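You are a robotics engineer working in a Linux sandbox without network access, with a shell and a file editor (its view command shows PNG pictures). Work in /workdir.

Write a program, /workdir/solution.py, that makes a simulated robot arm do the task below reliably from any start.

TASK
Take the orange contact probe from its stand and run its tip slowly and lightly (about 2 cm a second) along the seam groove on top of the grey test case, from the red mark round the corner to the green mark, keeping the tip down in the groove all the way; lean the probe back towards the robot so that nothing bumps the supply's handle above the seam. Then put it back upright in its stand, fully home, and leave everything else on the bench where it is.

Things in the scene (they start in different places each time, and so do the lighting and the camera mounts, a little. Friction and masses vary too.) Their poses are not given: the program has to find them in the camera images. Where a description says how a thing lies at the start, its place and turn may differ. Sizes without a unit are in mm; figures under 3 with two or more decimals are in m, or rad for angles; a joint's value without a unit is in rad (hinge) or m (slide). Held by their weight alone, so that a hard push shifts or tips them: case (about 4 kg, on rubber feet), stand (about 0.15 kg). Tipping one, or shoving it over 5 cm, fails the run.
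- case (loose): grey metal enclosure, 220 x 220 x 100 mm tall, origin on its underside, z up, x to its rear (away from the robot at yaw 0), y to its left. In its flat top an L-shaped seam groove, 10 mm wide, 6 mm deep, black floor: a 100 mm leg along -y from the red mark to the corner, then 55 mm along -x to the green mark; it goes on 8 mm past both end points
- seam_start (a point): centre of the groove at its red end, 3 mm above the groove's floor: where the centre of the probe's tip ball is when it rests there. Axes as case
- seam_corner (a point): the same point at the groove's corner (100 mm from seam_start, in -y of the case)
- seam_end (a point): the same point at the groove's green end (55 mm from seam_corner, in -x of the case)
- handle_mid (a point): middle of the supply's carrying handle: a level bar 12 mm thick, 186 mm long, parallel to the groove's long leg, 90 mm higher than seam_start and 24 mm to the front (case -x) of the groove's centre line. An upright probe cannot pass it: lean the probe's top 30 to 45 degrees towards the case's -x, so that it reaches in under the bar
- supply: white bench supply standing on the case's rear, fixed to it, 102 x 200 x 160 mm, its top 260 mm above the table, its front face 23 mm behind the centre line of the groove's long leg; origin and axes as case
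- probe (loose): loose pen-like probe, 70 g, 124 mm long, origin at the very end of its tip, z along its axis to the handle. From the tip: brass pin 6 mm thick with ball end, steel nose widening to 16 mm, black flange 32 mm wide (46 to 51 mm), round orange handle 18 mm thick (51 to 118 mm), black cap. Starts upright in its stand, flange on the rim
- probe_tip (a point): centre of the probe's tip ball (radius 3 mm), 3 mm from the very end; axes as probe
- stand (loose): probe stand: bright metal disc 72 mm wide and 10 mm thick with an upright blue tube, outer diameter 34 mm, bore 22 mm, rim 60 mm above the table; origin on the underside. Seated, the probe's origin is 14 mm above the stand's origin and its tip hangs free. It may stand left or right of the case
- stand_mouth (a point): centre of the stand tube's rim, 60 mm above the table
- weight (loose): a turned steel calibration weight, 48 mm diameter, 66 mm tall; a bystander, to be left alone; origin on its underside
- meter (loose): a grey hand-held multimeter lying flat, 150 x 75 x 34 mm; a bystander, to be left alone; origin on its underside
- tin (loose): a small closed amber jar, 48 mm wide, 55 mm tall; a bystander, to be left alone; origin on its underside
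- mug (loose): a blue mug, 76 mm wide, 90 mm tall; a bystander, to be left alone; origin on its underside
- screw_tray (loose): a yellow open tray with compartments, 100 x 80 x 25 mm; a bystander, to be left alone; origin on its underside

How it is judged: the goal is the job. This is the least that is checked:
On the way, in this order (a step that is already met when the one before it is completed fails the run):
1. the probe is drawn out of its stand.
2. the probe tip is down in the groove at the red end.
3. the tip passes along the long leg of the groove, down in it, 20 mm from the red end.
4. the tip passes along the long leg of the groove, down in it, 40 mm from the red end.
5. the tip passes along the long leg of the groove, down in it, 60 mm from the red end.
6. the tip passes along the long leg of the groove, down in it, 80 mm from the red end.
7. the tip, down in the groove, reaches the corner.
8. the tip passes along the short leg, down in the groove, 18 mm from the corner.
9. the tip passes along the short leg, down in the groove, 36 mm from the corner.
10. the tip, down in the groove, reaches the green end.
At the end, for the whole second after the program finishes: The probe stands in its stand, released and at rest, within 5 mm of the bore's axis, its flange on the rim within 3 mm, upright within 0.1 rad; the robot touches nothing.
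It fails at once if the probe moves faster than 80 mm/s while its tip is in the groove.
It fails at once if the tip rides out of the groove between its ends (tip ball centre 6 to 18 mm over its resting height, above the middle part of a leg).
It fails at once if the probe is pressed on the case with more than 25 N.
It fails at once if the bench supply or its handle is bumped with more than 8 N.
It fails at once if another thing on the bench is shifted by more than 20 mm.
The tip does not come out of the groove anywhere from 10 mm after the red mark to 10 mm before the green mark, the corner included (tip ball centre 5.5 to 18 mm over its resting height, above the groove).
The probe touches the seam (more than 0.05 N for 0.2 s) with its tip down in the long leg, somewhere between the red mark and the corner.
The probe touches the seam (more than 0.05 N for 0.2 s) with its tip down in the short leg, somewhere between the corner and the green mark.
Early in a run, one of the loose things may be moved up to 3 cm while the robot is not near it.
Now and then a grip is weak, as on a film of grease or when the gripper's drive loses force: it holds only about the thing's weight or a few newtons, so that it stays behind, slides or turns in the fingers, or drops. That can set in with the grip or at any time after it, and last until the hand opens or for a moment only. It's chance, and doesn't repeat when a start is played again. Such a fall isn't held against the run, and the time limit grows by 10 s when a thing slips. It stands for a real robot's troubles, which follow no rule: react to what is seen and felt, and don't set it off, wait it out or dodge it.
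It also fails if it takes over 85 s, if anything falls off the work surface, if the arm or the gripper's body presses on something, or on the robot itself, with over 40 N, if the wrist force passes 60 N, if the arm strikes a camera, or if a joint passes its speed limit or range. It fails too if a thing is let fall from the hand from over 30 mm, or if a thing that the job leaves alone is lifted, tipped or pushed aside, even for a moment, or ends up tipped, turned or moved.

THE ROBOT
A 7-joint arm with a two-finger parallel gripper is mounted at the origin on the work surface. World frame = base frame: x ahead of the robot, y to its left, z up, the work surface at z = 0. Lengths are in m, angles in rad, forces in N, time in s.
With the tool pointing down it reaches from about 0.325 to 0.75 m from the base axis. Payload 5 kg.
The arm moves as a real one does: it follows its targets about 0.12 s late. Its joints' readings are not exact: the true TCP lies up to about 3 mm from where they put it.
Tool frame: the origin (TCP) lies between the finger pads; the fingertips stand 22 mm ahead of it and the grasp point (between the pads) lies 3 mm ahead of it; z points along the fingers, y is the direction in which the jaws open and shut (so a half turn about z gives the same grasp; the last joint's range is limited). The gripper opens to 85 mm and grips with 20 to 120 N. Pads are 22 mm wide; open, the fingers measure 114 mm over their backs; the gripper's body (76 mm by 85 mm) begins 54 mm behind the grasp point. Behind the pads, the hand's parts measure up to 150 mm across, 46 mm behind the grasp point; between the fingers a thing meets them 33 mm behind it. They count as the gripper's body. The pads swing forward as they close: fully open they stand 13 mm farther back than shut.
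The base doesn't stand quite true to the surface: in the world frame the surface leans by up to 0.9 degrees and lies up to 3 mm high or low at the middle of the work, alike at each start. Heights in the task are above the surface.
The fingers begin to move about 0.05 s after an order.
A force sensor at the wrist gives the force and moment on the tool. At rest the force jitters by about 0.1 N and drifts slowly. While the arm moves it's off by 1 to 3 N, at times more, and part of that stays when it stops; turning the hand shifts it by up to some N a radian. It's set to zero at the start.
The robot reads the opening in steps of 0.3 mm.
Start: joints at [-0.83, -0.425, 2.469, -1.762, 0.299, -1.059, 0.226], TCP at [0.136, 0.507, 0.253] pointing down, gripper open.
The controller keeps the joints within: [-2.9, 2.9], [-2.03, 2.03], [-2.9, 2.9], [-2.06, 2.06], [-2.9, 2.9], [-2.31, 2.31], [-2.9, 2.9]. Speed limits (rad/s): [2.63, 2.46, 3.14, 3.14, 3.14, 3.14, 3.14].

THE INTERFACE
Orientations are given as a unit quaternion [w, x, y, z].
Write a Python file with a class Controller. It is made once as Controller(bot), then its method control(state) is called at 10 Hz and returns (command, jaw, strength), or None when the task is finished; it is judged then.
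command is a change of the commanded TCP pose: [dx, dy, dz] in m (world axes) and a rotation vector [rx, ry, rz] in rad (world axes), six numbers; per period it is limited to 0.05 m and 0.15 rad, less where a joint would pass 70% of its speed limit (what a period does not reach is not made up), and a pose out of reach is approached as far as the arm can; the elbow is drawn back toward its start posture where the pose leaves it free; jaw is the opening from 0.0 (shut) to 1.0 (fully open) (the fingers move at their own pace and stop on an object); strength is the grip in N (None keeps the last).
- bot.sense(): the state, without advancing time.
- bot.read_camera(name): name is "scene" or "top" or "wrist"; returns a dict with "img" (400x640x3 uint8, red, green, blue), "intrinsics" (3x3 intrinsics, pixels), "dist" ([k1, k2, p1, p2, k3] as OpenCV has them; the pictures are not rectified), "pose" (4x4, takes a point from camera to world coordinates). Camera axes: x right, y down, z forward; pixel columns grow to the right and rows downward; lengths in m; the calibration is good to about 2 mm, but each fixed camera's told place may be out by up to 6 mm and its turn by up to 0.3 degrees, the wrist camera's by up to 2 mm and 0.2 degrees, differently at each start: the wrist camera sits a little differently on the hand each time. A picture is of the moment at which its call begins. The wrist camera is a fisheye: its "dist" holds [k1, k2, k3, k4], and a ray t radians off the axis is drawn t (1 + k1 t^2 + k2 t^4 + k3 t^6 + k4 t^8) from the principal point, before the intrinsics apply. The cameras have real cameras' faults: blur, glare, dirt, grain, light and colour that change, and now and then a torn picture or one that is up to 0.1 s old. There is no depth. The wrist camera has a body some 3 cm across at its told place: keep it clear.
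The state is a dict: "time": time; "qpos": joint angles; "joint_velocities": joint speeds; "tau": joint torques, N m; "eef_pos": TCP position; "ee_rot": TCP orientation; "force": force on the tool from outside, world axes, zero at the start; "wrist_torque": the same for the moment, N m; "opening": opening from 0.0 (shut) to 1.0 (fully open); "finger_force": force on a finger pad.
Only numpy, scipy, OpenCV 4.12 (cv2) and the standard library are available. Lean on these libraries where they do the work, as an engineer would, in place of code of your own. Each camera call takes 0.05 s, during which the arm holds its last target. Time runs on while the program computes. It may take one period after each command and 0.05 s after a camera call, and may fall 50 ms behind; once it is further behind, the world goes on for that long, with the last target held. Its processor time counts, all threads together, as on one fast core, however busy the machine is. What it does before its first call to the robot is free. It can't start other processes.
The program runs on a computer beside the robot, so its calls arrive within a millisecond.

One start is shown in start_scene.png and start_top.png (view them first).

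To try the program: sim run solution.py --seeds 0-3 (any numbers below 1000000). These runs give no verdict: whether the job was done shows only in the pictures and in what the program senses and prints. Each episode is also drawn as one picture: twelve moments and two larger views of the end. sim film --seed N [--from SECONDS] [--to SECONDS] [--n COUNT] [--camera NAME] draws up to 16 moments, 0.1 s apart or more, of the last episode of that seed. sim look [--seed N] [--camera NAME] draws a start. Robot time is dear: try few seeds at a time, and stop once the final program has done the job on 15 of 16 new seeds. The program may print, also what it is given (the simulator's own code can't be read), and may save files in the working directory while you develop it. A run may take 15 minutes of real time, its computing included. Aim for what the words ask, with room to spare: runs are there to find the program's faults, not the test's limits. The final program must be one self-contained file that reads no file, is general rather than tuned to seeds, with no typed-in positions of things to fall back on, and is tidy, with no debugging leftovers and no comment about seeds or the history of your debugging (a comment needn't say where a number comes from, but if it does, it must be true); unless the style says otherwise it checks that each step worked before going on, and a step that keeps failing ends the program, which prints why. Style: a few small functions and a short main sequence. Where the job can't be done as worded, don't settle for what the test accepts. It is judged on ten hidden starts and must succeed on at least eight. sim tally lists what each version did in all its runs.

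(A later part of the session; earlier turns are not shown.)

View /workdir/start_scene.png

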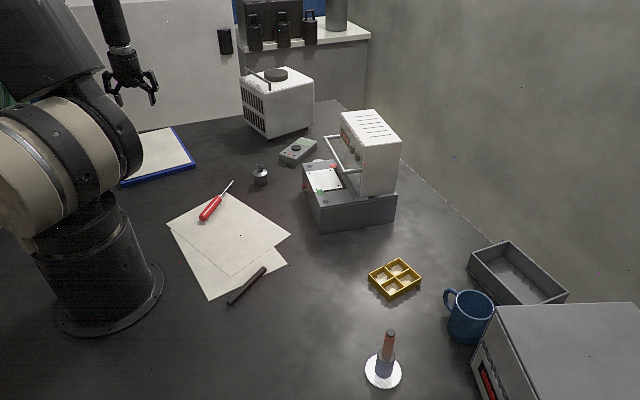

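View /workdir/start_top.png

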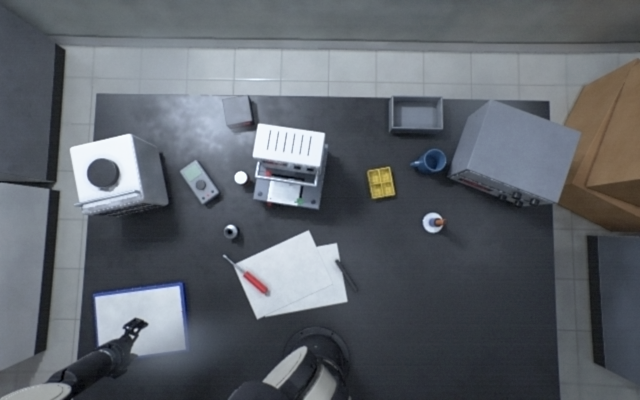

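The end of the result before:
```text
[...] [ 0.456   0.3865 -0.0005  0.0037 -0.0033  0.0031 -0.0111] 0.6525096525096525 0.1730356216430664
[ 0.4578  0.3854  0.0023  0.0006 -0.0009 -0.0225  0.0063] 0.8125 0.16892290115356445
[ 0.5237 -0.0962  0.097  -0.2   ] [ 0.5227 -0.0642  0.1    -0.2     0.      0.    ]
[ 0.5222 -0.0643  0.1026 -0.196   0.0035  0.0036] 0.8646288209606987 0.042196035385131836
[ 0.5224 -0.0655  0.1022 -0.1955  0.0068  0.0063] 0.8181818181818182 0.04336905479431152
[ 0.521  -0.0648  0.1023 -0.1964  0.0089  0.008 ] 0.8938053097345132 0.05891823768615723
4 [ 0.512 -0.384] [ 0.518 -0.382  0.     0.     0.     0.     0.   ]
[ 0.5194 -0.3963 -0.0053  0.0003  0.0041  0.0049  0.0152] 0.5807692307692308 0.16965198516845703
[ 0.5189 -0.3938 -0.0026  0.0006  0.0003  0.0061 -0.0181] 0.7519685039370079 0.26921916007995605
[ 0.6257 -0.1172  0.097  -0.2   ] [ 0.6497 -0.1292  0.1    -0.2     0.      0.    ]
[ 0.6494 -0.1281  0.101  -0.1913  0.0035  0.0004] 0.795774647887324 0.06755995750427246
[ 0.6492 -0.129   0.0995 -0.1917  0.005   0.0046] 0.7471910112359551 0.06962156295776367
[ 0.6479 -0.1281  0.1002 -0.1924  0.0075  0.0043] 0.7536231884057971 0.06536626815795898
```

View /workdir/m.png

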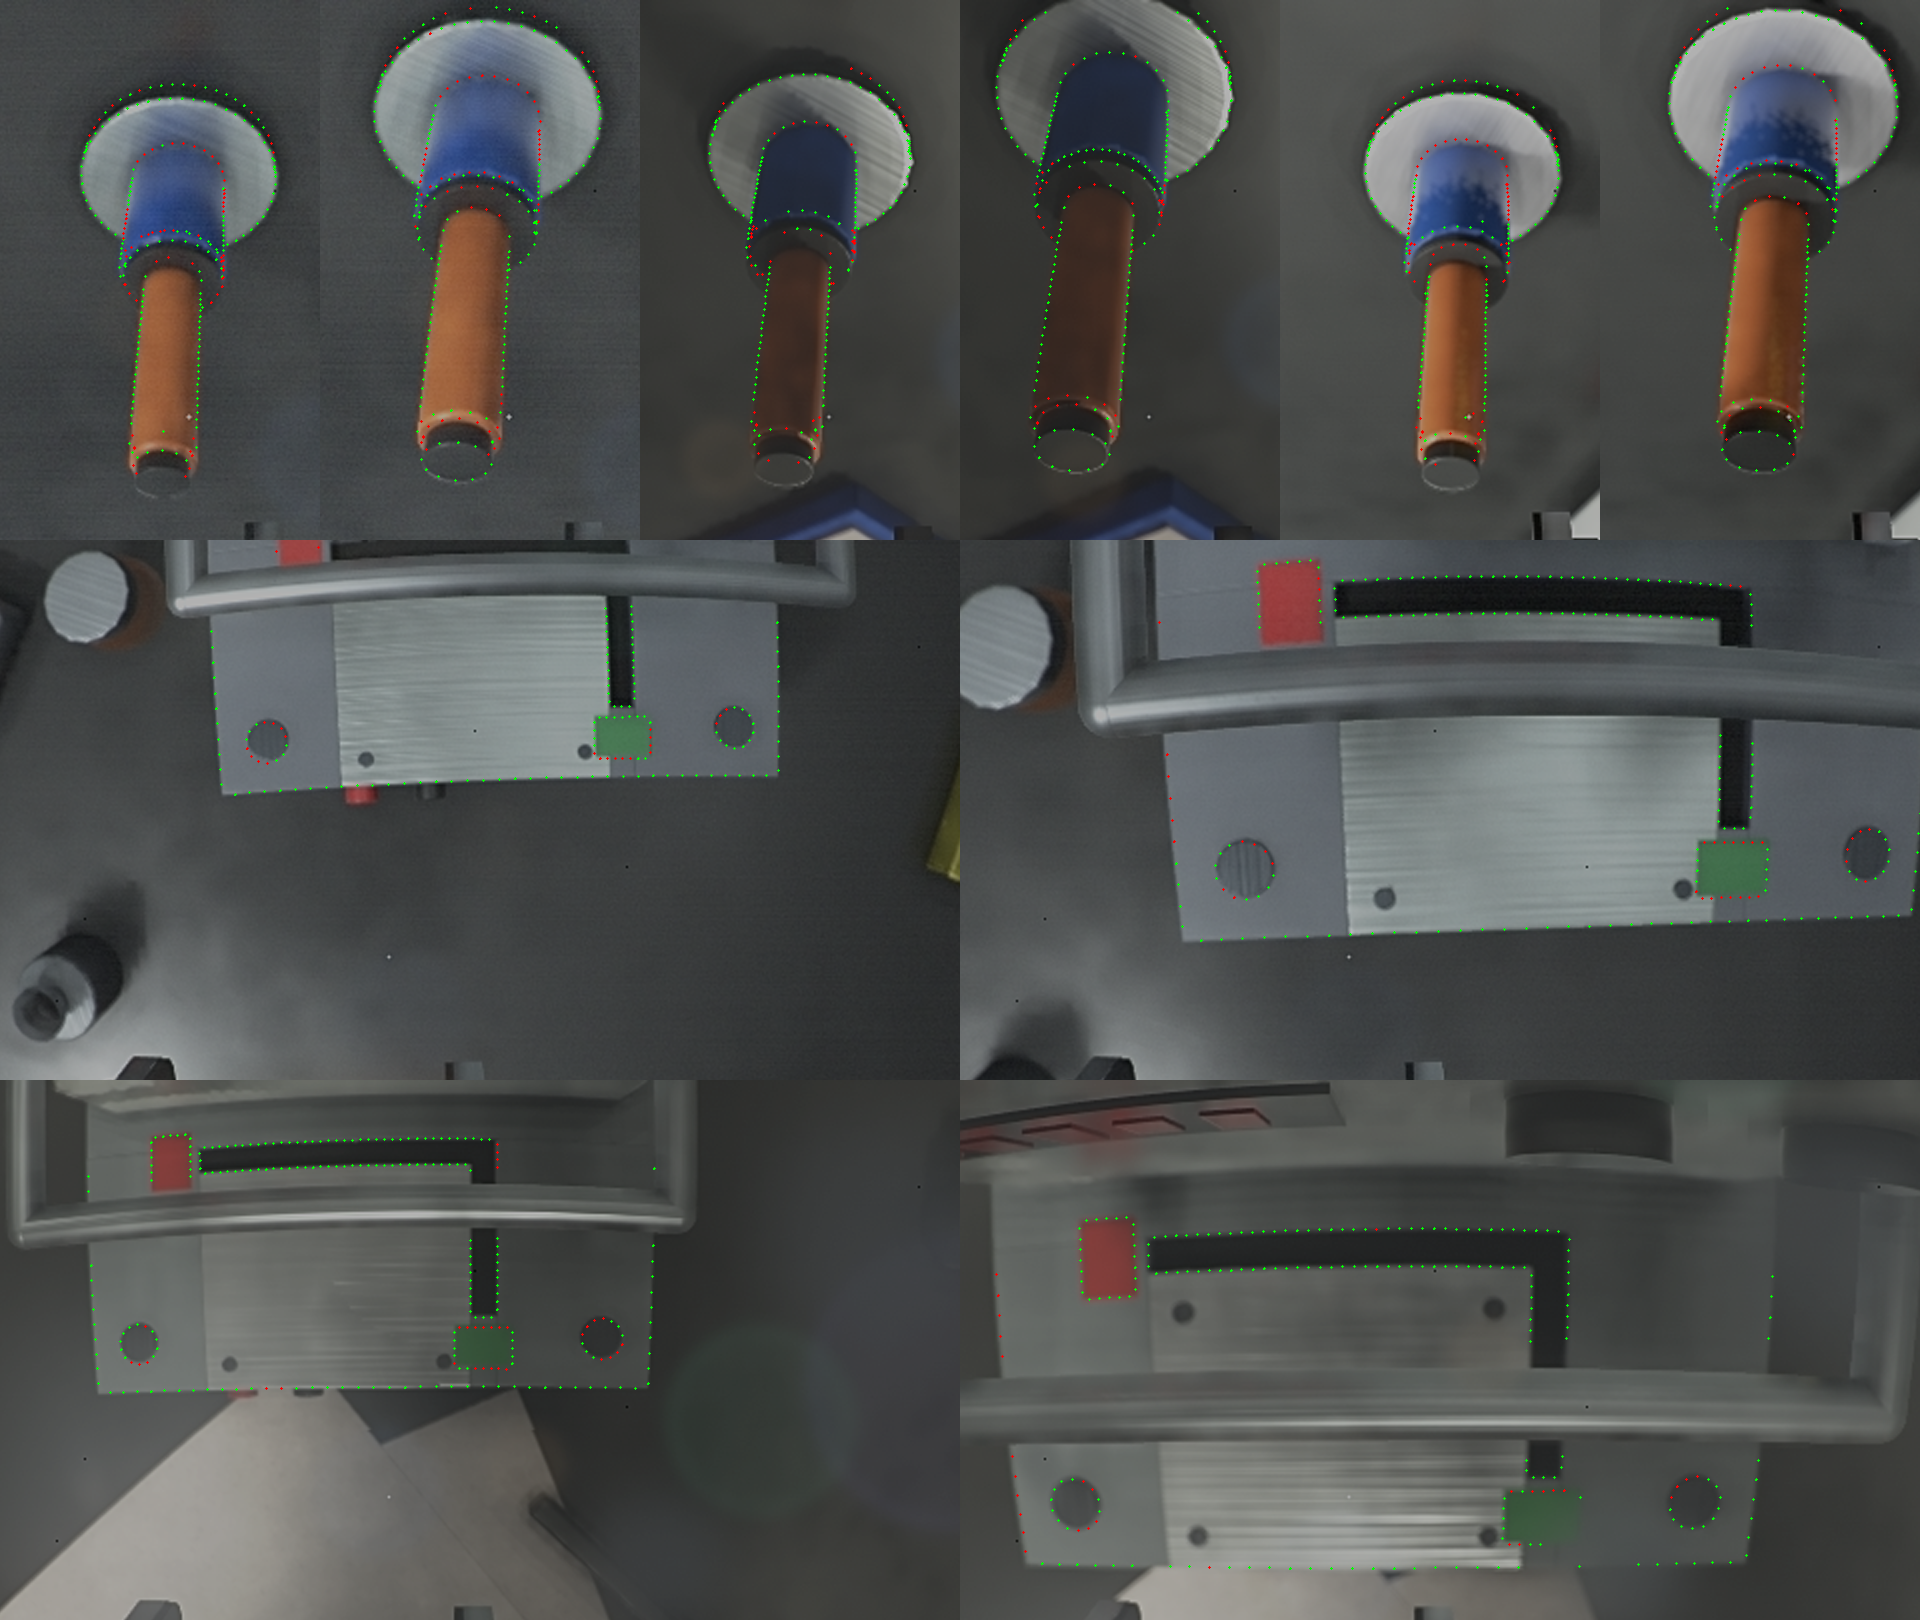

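```bash
cd /workdir; cat > solution.py <<'E'
"""Take the probe from its stand, trace the seam on the test case, and put it back.

The probe is gripped at a slant, so the hand can stay upright while the probe leans in
under the supply's handle, and the wrist camera sees the tip and the groove together.

A hand pose is [x, y, z, heading, lean]: the TCP, the bearing of the camera's side of the
hand, and how far the fingers point that way. The seam frame has the case's axes and its
origin on the case's top, over the groove's corner.
"""
import cv2
import numpy as np
from scipy.ndimage import uniform_filter1d
from scipy.optimize import least_squares
from scipy.spatial.transform import Rotation as Rot

LEAN = np.radians(35)       # of the probe under the bar, and of the probe in the hand
GRIP_AT = 0.098             # from the tip ball's centre to the grasp point
SEATED = 0.017              # height of the tip ball's centre in the stand
DEPTH = 0.003               # of the tip ball's centre below the case's top, in the groove
LONG_LEG, SHORT_LEG = 0.100, 0.055
SPEED, PRESS = 0.02, 3.0    # along the seam
OPEN, GRIP = 0.6, 80.0
UP = np.array([0, 0, 1.0])


class Failed(Exception):
    """A step that cannot be done."""


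# ---------------------------------------------------------------- geometry

def attitude(heading, lean):
    return Rot.from_euler("ZYX", [heading, -lean, np.pi])


def pose_of(state):
    m = Rot.from_quat(state["ee_rot"], scalar_first=True).as_matrix()
    return np.r_[state["eef_pos"], np.arctan2(m[0, 1], -m[1, 1]), np.arctan2(m[2, 0], -m[2, 2])]


def seam_axes(case):
    """A case is [x, y, z, yaw, roll, pitch] of its seam frame."""
    return Rot.from_euler("ZXY", case[3:])


def hand_pose(hold, tip, heading, lean):
    """The hand pose that gives the probe a tip position and a lean.

    A hold is the tip's [x, y, z] in the tool frame and the probe's slant in the fingers.
    """
    lean = lean - hold[3]
    return np.r_[tip - attitude(heading, lean).apply(hold[:3]), heading, lean]


def seam_pose(hold, case, x, y, z):
    """Tip at a point of the seam frame. Away from the bar the lean eases, to spare the elbow."""
    lean = LEAN + np.radians(4.5) * np.clip(x / SHORT_LEG, -1, 0)
    return hand_pose(hold, case[:3] + seam_axes(case).apply([x, y, z]), case[3], lean)


def route(poses, speed, turn_rate=1.1):
    """One pose per period through the given ones, on arcs round the base, corners rounded."""
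    p = np.array(poses)
    p[:, 0], p[:, 1] = np.hypot(p[:, 0], p[:, 1]), np.arctan2(p[:, 1], p[:, 0])
    d = np.diff(p, axis=0) * [1, 0.55, 1, 1, 1]
    spans = np.maximum(np.linalg.norm(d[:, :3], axis=1) / speed, np.linalg.norm(d[:, 3:], axis=1) / turn_rate)
    knots = np.r_[0, np.cumsum(spans)]
    times = np.arange(-0.1, knots[-1] + 0.3, 0.1)
    p = uniform_filter1d([np.interp(times, knots, c) for c in p.T], 5, mode="nearest").T
    p[:, 0], p[:, 1] = p[:, 0] * np.cos(p[:, 1]), p[:, 0] * np.sin(p[:, 1])
    return p


def grasp_heading(stand, case):
    """Which way to slant the hand at the stand: wrist in easy reach, clear of the supply."""
    headings = np.arange(-2.6, 2.9, 0.05)
    out = np.c_[np.cos(headings), np.sin(headings), 0 * headings]
    wrist = (stand[:3] + 0.2 * out)[:, :2]
    reach = np.linalg.norm(wrist, axis=1)
    limits = [0.53 - reach, reach - 0.70, -0.25 - wrist[:, 1], wrist[:, 1] - 0.45]
    for offset in (0.06, 0.13, 0.2):
        p = seam_axes(case).inv().apply(stand[:3] + offset * out - case[:3])[:, :2]
        limits.append(0.12 - np.linalg.norm(np.maximum(abs(p - [0.047, 0.045]) - [0.078, 0.1], 0), axis=1))
    return headings[np.argmin(np.maximum(limits, 0).sum(0) + 0.004 * abs(headings - 0.5))]


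# ---------------------------------------------------------------- finding things roughly

def project(cam, points):
    c = (points - cam["pose"][:3, 3]) @ cam["pose"][:3, :3]
    xy = c[..., :2] / np.maximum(c[..., 2:], 1e-3)
    r, k = np.linalg.norm(xy, axis=-1, keepdims=True) + 1e-9, cam["dist"]
    if len(k) == 4:
        t = np.arctan(r)
        scale = t * np.polyval([*k[::-1], 1], t * t) / r
    else:
        scale = np.polyval([k[4], k[1], k[0], 1], r * r)
    return xy * scale * np.diag(cam["intrinsics"])[:2] + cam["intrinsics"][:2, 2]


def sample(img, pixels):
    return cv2.remap(img, pixels.astype("f4"), None, cv2.INTER_LINEAR, borderMode=cv2.BORDER_REPLICATE)


def plan_view(cam, img, xs, ys, z):
    """The picture laid onto a level grid."""
    return sample(img, project(cam, np.stack(np.broadcast_arrays(xs[:, None], ys, z), -1)))


def blur(img, sigma):
    return cv2.GaussianBlur(img.astype("f4"), (0, 0), sigma)


def band(img, fine, coarse):
    return blur(img, fine) - blur(img, coarse)


def match(view, template):
    return np.pad(cv2.matchTemplate(view, template, cv2.TM_CCOEFF_NORMED), len(template) // 2)


def peak(score, xs, ys):
    _, best, _, (j, i) = cv2.minMaxLoc(score)
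    return best, xs[i], ys[j]


def widen(score):
    """Tolerate the cameras' small disagreement."""
    return blur(cv2.dilate(score, np.ones((3, 3))), 1)


def tints(cam):
    """How orange, how blue and how green each pixel is."""
    r, g, b = cv2.split(blur(cam["img"], 0.8))
    rb, rg = [c - np.median(c[::4, ::4]) for c in ((r - b) / (r + g + b + 30), (r - g) / (r + g + b + 30))]
    return np.minimum(rb, 2 * rg), -rb, np.minimum(-rg, rb - rg)


def find_case(cams):
    """Match the supply's white lid and its six vent slots in the fixed cameras."""
    xs, ys, g = np.arange(0.3, 1.05, 0.003), np.arange(-0.55, 0.55, 0.003), np.arange(-42, 43) * 0.003
    views = [plan_view(c, c["img"].mean(2), xs, ys, 0.26) for c in cams]
    lines = [v / np.sqrt(blur(v * v, 5) + 1) for v in (band(v, 0.7, 2.5) for v in views)]
    found = []
    for yaw in np.arange(-0.6, 0.61, 0.05):
        x, y = g[:, None] * np.cos(yaw) + g * np.sin(yaw), g * np.cos(yaw) - g[:, None] * np.sin(yaw)
        slots = -band((abs(x) < 0.03) & (abs(y) < 0.072) & (abs(y % 0.024 - 0.012) < 0.003), 0.7, 2.5)
        lid = band((abs(x + 0.006) < 0.051) & (abs(y) < 0.1), 0.7, 4) * (x > -0.05)
        score = sum(widen(match(a, slots) + 0.6 * match(band(v, 0.3, 4), lid)) for a, v in zip(lines, views))
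        found.append((*peak(score, xs, ys), yaw))
    _, x, y, yaw = max(found)
    return np.r_[[x, y, 0.1] - Rot.from_euler("z", yaw).apply([0.08, 0.045, 0]), yaw, 0, 0]


def stand_score(cam, xs, ys):
    """A bright disc under a blue tube under an orange handle."""
    step = xs[1] - xs[0]
    g = np.arange(-round(0.048 / step), round(0.048 / step) + 1) * step
    r = np.hypot(g[:, None], g)
    disc = match(plan_view(cam, blur(cam["img"].mean(2), 0.6), xs, ys, 0.01), blur((r < 0.036) - 0.6 * (r < 0.015), 0.7))
    orange, blue = [np.clip(10 * (t - cv2.blur(t, (41, 41))), 0, 1) for t in tints(cam)[:2]]
    orange = np.mean([plan_view(cam, orange, xs, ys, z) for z in (0.08, 0.1, 0.12)], 0)
    blue = np.mean([plan_view(cam, blue, xs, ys, z) for z in (0.025, 0.04)], 0)
    return np.maximum(disc, 0) + np.sqrt(orange * (blue + 0.1))


def find_stand(cams):
    xs, ys = np.arange(0.1, 0.85, 0.004), np.arange(-0.7, 0.7, 0.004)
    return np.r_[peak(sum(widen(stand_score(c, xs, ys)) for c in cams), xs, ys)[1:], 0]


# ---------------------------------------------------------------- fitting outlines

def polyline(*corners):
    """Points and directions along a line in the case's top."""
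    pairs = [(np.r_[a, 0.0], np.r_[np.subtract(b, a), 0.0]) for a, b in zip(corners, corners[1:])]
    return [(a + d * s / np.linalg.norm(d), d / np.linalg.norm(d))
            for a, d in pairs for s in np.arange(2, np.linalg.norm(d) - 1, 3)]


def patch(x, y, a, b):
    return polyline((x - a, y - b), (x + a, y - b), (x + a, y + b), (x - a, y + b), (x - a, y - b))


# The groove's rim, the red and green marks and the edge of the case's top.
CASE_TOP = np.array(polyline((5, 108), (5, -5), (-63, -5), (-63, 5), (-5, 5), (-5, 108), (5, 108))
                    + patch(0, 120, 11, 8) + patch(-74, 0, 8, 11)
                    + polyline((0, 155), (-90, 155), (-90, -65), (0, -65))[::2]) / 1000
# Turned parts, as sections (height, radius, height, radius); the probe's from its ball's centre.
PROBE = np.array([(0, 3, 14, 3), (14, 3, 43, 8), (43, 16, 48, 16), (48, 9, 114, 9), (115, 7.5, 121, 7.5)]) / 1000
STAND = np.array([(0, 36, 10, 36), (10, 17, 60, 17)]) / 1000


def turned_outline(origin, axis, sections, eye):
    """Points and directions on the sides and circles of a turned part."""
    side = np.cross(axis, eye - origin)
    side /= np.linalg.norm(side)
    front = np.cross(side, axis)
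    points, along = [], []
    for h0, r0, h1, r1 in sections:
        f = np.linspace(0.1, 0.9, int((h1 - h0) / 0.003))[:, None]
        r = r0 + f * (r1 - r0)
        c = np.minimum(r / ((eye - origin) @ front), 1)
        for s in (side, -side):
            points.append(origin + axis * (h0 + f * (h1 - h0)) + r * (s * np.sqrt(1 - c * c) + c * front))
            along.append(0 * f + axis)
        for h, r in ((h0, r0), (h1, r1)):
            if r > 0.007:
                a = np.linspace(0, 2 * np.pi, int(r * 1600), endpoint=False)[:, None]
                points.append(origin + axis * h + r * (np.cos(a) * side + np.sin(a) * front))
                along.append(np.cos(a) * front - np.sin(a) * side)
    return np.vstack(points), np.vstack(along) / 1000


def unhidden(points, eye, parts):
    """Which points have a line of sight past the turned parts."""
    rays = (eye - points) / np.linalg.norm(eye - points, axis=1, keepdims=True)
    steps = points[:, None] + rays[:, None] * np.arange(0.002, 0.14, 0.002)[:, None]
    seen = np.ones(len(points), bool)
    for origin, axis, sections in parts:
        h = (steps - origin) @ axis
        r = np.sqrt(np.maximum(((steps - origin) ** 2).sum(-1) - h * h, 0))
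        for h0, r0, h1, r1 in sections:
            seen &= ~((h > h0) & (h < h1) & (r < np.interp(h, [h0, h1], [r0, r1]) - 0.0005)).any(1)
    return seen


def turned_model(parts_at, screens=()):
    """The outline model of some turned parts; screens are other parts that may hide them."""
    def model(x, eye):
        parts = parts_at(x)
        points, along = map(np.vstack, zip(*[turned_outline(*part, eye) for part in parts]))
        return points, along, lambda: unhidden(points, eye, [*parts, *screens])
    return model


def case_model(case, eye):
    axes = seam_axes(case)
    e, x = axes.inv().apply(eye - case[:3]), CASE_TOP[:, 0, 0]
    past_bar = abs(x + (e[0] - x) * 0.087 / e[2] + 0.024) > 0.009
    return case[:3] + axes.apply(CASE_TOP[:, 0]), axes.apply(CASE_TOP[:, 1]), lambda: past_bar


def nearest_edges(img, pixels, along, reach):
    """For each outline pixel: the normal, the offset to the likeliest edge, and its contrast."""
    along = along / (np.linalg.norm(along, axis=1, keepdims=True) + 1e-12)
    normal = along[:, ::-1] * [1, -1]
    s = np.arange(-reach - 1, reach + 1.1, 0.5)
    across = sum(sample(img, (pixels + k * along)[:, None] + s[:, None] * normal[:, None]) for k in range(-2, 3)) / 5
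    g = np.linalg.norm(across[:, 2:] - across[:, :-2], axis=2)
    crest = g[:, 1:-1] * ((g[:, 1:-1] >= g[:, 2:]) & (g[:, 1:-1] > g[:, :-2]))
    i, rows = (np.sqrt(crest) * np.exp(-0.5 * (s[2:-2] / reach) ** 2)).argmax(1), np.arange(len(g))
    a, b, c = g[rows, i], g[rows, i + 1], g[rows, i + 2]
    return normal, s[i + 2] + 0.25 * np.clip((a - c) / (a - 2 * b + c - 1e-6), -1, 1), crest[rows, i]


def fit(cam, model, guess, spread, reaches=(10, 6, 3, 3)):
    """Pull a model's outline onto the picture's edges; also gives the share that fits."""
    img, eye, x = blur(cam["img"], 0.8), cam["pose"][:3, 3], guess
    for reach in reaches:
        points, along, visible = model(x, eye)
        pixels = project(cam, points)
        seen = visible() & ((pixels > 3) & (pixels < [636, 396])).all(1)
        normal, offset, contrast = nearest_edges(img, pixels, project(cam, points + along) - pixels, reach)
        weight = np.sqrt(np.minimum(contrast / 15, 1)) * (seen & (contrast > 3))

        def gaps(y):
            return ((project(cam, model(y, eye)[0]) - pixels) * normal).sum(1) - offset

        def residuals(y):
            return np.r_[weight * np.arcsinh(gaps(y) * 5 / reach) * reach / 5, 2 * (y - guess) / spread]
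        x = least_squares(residuals, x, x_scale=spread, max_nfev=5).x
    return x, np.sum((abs(gaps(x)) < 1) & (weight > 0)) / max(seen.sum(), 50)


def see_case(cam, case, search):
    """The seam frame in a wrist picture; a search first looks about for the green mark."""
    if search:
        s, mark = np.arange(-0.08, 0.08, 0.001), case[:3] + seam_axes(case).apply([-0.074, 0, 0])
        green = plan_view(cam, tints(cam)[2], mark[0] + s, mark[1] + s, mark[2])
        case = case + np.r_[peak(band(green, 5, 12), s, s)[1:], 0, 0, 0, 0]
    return fit(cam, case_model, case, [0.02, 0.02, 0.005, 0.1, 0.005, 0.005])


def see_seated(cam, stand, search):
    """The stand's origin, and the tip of the probe standing in it."""
    if search:
        s = np.arange(-0.11, 0.11, 0.002)
        stand = stand + np.r_[peak(blur(stand_score(cam, stand[0] + s, stand[1] + s), 1), s, s)[1:], 0]
    model = turned_model(lambda x: [(x[:3], UP, STAND), (x[:3] + [x[3], x[4], SEATED], UP, PROBE[2:])])
    x, share = fit(cam, model, np.r_[stand, 0, 0], [0.02, 0.02, 0.004, 0.001, 0.001])
    return (x[:3], x[:3] + [x[3], x[4], SEATED]), share


def held_part(pose, hold):
    """The probe in the hand as a turned part."""
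    axes = attitude(*pose[3:])
    return pose[:3] + axes.apply(hold[:3]), axes.apply([-np.sin(hold[3]), 0, -np.cos(hold[3])]), PROBE


def see_hold(cam, pose, hold):
    model = turned_model(lambda x: [(*held_part(pose, x)[:2], np.r_[PROBE[:3], [[0.048, 0.009, 0.078, 0.009]]])])
    return fit(cam, model, hold, [0.004, 0.004, 0.003, 0.03], (6, 3, 3))


def see_stand(cam, pose, hold, stand):
    """The empty stand, partly hidden by the probe in the hand."""
    model = turned_model(lambda x: [(x, UP, STAND)], [held_part(pose, hold)])
    return fit(cam, model, stand, [0.01, 0.01, 0.002])


# ---------------------------------------------------------------- the job

NEW_HOLD = np.array([GRIP_AT * np.sin(LEAN), 0, GRIP_AT * np.cos(LEAN) + 0.003, LEAN])


class Controller:
    """Each step is a generator that yields one hand pose per period."""

    def __init__(self, bot):
        self.bot, self.steps, self.jaw = bot, self.job(), OPEN
        self.state = self.pose = self.case = self.stand = self.heading = None
        self.hold = NEW_HOLD

    def control(self, state):
        self.state = state
        if self.pose is None:
            self.pose = pose_of(state)
        try:
            goal = next(self.steps)
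        except StopIteration:
            return None
        except Failed as why:
            print("Stopped:", why)
            return None
        turn = attitude(*goal[3:]) * attitude(*self.pose[3:]).inv()
        command, self.pose = np.r_[goal[:3] - self.pose[:3], turn.as_rotvec()], goal
        return command, self.jaw, GRIP

    def wait(self, periods):
        for _ in range(periods):
            yield self.pose

    def move(self, *poses, speed=0.3):
        """Go through the poses, and make up whatever the arm lost on the way."""
        for _ in range(3):
            yield from route([self.pose, *poses], speed)
            yield from self.wait(3)
            miss = pose_of(self.state) - poses[-1]
            if np.linalg.norm(miss * [1, 1, 1, 0.2, 0.2]) < 0.004:
                return
            self.pose, poses = pose_of(self.state), poses[-1:]
        raise Failed("the arm cannot reach its pose")

    def look(self, what, see, enough=0.45):
        """Measure something in a wrist picture, with new pictures if the fit is poor."""
        for _ in range(4):
            result, share = see(self.bot.read_camera("wrist"), pose_of(self.state))
            print(what, self.state["time"], result, round(share, 2))
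            if share > enough:
                return result
            yield self.pose
        raise Failed(f"cannot make out the {what}")

    def tare(self):
        readings = []
        for _ in range(3):
            yield self.pose
            readings.append(self.state["force"])
        return np.mean(readings, 0)

    def lower(self, drop, speed, force, zero):
        """Go straight down until something is felt; says whether it was."""
        for _ in range(round(drop / speed / 0.1)):
            yield self.pose - np.r_[UP * speed * 0.1, 0, 0]
            if np.linalg.norm(self.state["force"] - zero) > force:
                return True
        return False

    def stand_pose(self, height):
        return hand_pose(self.hold, self.stand + (SEATED + height) * UP, self.heading, 0)

    def case_gate(self):
        """The tip above the level of the bar and in front of it."""
        return seam_pose(self.hold, self.case, -0.055, 0.07, 0.115)

    def halfway(self):
        return np.r_[(self.case_gate() + self.stand_pose(0))[:2] / 2, 0.34, (self.case_gate() + self.stand_pose(0))[3:] / 2]

    def survey(self):
        cams = [self.bot.read_camera(name) for name in ("top", "scene")]
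        self.case, self.stand = find_case(cams), find_stand(cams)
        self.heading = grasp_heading(self.stand, self.case)
        print("survey", self.case, self.stand, self.heading)
        view = self.stand_pose(0.08) + 0.04 * np.r_[np.cos(self.heading), np.sin(self.heading), 0, 0, 0]
        way = [np.r_[view[:2], 0.27, view[3:]], view]
        if self.stand[1] < self.case[1]:
            way.insert(0, np.r_[0.52 * self.case[:2] / np.linalg.norm(self.case[:2]), 0.37, 0.8, -0.2])
        yield from self.move(*way, speed=0.35)
        self.stand, _ = yield from self.look("stand", lambda cam, _: see_seated(cam, self.stand, True))

    def take_probe(self):
        self.hold = NEW_HOLD
        yield from self.move(self.stand_pose(0.065))
        self.stand, tip = yield from self.look("stand", lambda cam, _: see_seated(cam, self.stand, False))
        yield from self.move(hand_pose(self.hold, tip, self.heading, 0), speed=0.1)
        self.jaw = 0.0
        yield from self.wait(8)
        yield from self.move(self.pose + np.r_[0.075 * UP, 0, 0], speed=0.1)
        self.hold = yield from self.look("probe", lambda cam, pose: see_hold(cam, pose, self.hold))

    def approach_seam(self):
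        yield from self.move(self.stand_pose(0.12), self.halfway(), self.case_gate())
        self.case = yield from self.look("case", lambda cam, _: see_case(cam, self.case, True))
        self.hold = yield from self.look("probe", lambda cam, pose: see_hold(cam, pose, self.hold))
        way = [(-0.055, LONG_LEG, 0.1), (-0.05, LONG_LEG, 0.035), (-0.004, LONG_LEG, 0.012)]
        yield from self.move(*[seam_pose(self.hold, self.case, *p) for p in way], speed=0.12)
        self.case = yield from self.look("case", lambda cam, _: see_case(cam, self.case, False))
        self.hold = yield from self.look("probe", lambda cam, pose: see_hold(cam, pose, self.hold))

    def trace_seam(self):
        yield from self.move(seam_pose(self.hold, self.case, 0.001, LONG_LEG, 0.003), speed=0.04)
        zero = yield from self.tare()
        if not (yield from self.lower(0.012, 0.004, 1.5, zero)):
            raise Failed("no floor")
        axes = seam_axes(self.case)
        offset = np.array([0, 0, self.pose[2] - seam_pose(self.hold, self.case, 0.001, LONG_LEG, -DEPTH)[2]])
        print("floor", offset)
        step = SPEED * 0.1
        way = [(0.001, y, 0) for y in np.r_[[LONG_LEG] * 4, np.arange(LONG_LEG, 0, -step), [0] * 2]]
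        way += [(x, 0, 1) for x in np.r_[np.arange(0, -SHORT_LEG, -step), [-SHORT_LEG] * 3]]
        for x, y, across in way:
            force = axes.inv().apply(self.state["force"] - zero)
            offset[2] += np.clip(0.00004 * (force[2] - PRESS), -0.0003, 0.0006)
            offset[across] += 0.00004 * (force[across] - np.clip(force[across], -1.5, 1.5))
            yield seam_pose(self.hold, self.case, *(offset + [x, y, -DEPTH]))
        print("end", offset)
        yield from self.move(self.pose + np.r_[0.03 * UP, 0, 0], speed=0.04)
        self.hold = yield from self.look("probe", lambda cam, pose: see_hold(cam, pose, self.hold))

    def return_probe(self):
        yield from self.move(seam_pose(self.hold, self.case, -0.06, 0, 0.115), self.halfway(), self.stand_pose(0.13), self.stand_pose(0.07))
        self.hold = yield from self.look("probe", lambda cam, pose: see_hold(cam, pose, self.hold))
        self.stand = yield from self.look("stand", lambda cam, pose: see_stand(cam, pose, self.hold, self.stand))
        yield from self.move(self.stand_pose(0.05), self.stand_pose(0.008), speed=0.05)
        zero = yield from self.tare()
        print((yield from self.lower(0.015, 0.006, 2, zero)), self.pose - self.stand_pose(0))
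        self.jaw = OPEN
        yield from self.wait(7)
        yield from self.move(self.stand_pose(0.065), speed=0.1)
        yield from self.look("stand", lambda cam, _: see_seated(cam, self.stand, False))

    def job(self):
        yield from self.survey()
        yield from self.take_probe()
        yield from self.approach_seam()
        yield from self.trace_seam()
        yield from self.return_probe()
E
cat > tail.py <<'E'


import pickle
np.set_printoptions(precision=4,suppress=True,linewidth=170)
_C=Controller
class _B:
    def __init__(s,b): s.b=b;s.pics=[]
    def sense(s): return s.b.sense()
    def read_camera(s,n):
        c=s.b.read_camera(n);o=s.o
        s.pics.append((n,o.state,c,dict(hold=o.hold,case=o.case,stand=o.stand,pose=o.pose)));return c
class Controller(_C):
    def __init__(s,bot):
        s.B=_B(bot);s.B.o=s;_C.__init__(s,s.B);s.log=[]
    def control(s,st):
        r=None
        try:
            r=_C.control(s,st)
            g=s.steps;names=[]
            while g is not None and hasattr(g,'gi_code'): names.append(g.gi_code.co_name);g=g.gi_yieldfrom
            s.log.append((st,s.pose,'/'.join(names[1:]),s.hold,s.case))
        finally:
            if r is None or (st['time']>83 and len(s.log)%10==0): pickle.dump((s.log,s.B.pics),open('/workdir/d/new.pk','wb'))
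        return r
E
cat > go.sh <<'E'
cat solution.py tail.py > dev.py
for s in "$@"; do rm -f d/new.pk; sim run dev.py --seeds $s | grep -v '^1 run'; mv d/new.pk d/r$s.pk; done
E
cat > pics.py <<'E'
import pickle,sys,cv2,numpy as np
log,p=pickle.load(open(f'd/r{sys.argv[1]}.pk','rb'));im=[];last=-9
for n,st,c,i in p:
    if n=='wrist' and st['time']-last>.05 and (len(sys.argv)<3 or float(sys.argv[2])<=st['time']<=float(sys.argv[3])):
        last=st['time'];a=np.ascontiguousarray(c['img'][...,::-1]);cv2.putText(a,'%.1f'%last,(5,390),0,.7,(0,255,255),2);im.append(a)
im=im[:12]
while len(im)%3: im.append(im[0]*0)
cv2.imwrite('m.png',np.vstack([np.hstack(im[i:i+3]) for i in range(0,len(im),3)]))
E
cat > lg.py <<'E'
import pickle,sys,numpy as np
from solution import *
np.set_printoptions(precision=1,suppress=True,linewidth=170,floatmode='fixed',sign=' ')
log,p=pickle.load(open(f'd/r{sys.argv[1]}.pk','rb'))
for st,pose,n,hold,case in log[::int(sys.argv[4]) if len(sys.argv)>4 else 1]:
    if float(sys.argv[2])<=st['time']<=float(sys.argv[3]):
        A=seam_axes(case).inv();f=lambda q:A.apply(held_part(q,hold)[0]-case[:3])*1000
        print('%.2f'%st['time'],n[-22:],f(pose),f(pose_of(st)),A.apply(st['force']),'%.1f %.1f'%(st['finger_force'],st['opening']*85),np.array2string(st['wrist_torque'],precision=2),'%.2f %.2f'%tuple(st['qpos'][2:4]))
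E
bash go.sh 4; python3 pics.py 4
```

View /workdir/m.png

```text
seed 4: ran (7.53 s, 0.23 s of it while the program computed)
  peaks (forces smoothed over 0.04 s; joint_speed as a share of its limit): {'wrist_N': 6.22, 'joint_speed': 0.72}
  printed:
    survey [ 0.6267 -0.1192  0.1    -0.2     0.      0.    ] [ 0.512 -0.384  0.   ] 1.7999999999999843
    Stopped: the arm cannot reach its pose
seed 4 drawn, picture: /workdir/pics/film_30_4.png
Traceback (most recent call last):
  File "/workdir/pics.py", line 8, in <module>
    cv2.imwrite('m.png',np.vstack([np.hstack(im[i:i+3]) for i in range(0,len(im),3)]))
                        ~~~~~~~~~^^^^^^^^^^^^^^^^^^^^^^^^^^^^^^^^^^^^^^^^^^^^^^^^^^^^
ValueError: need at least one array to concatenate
```

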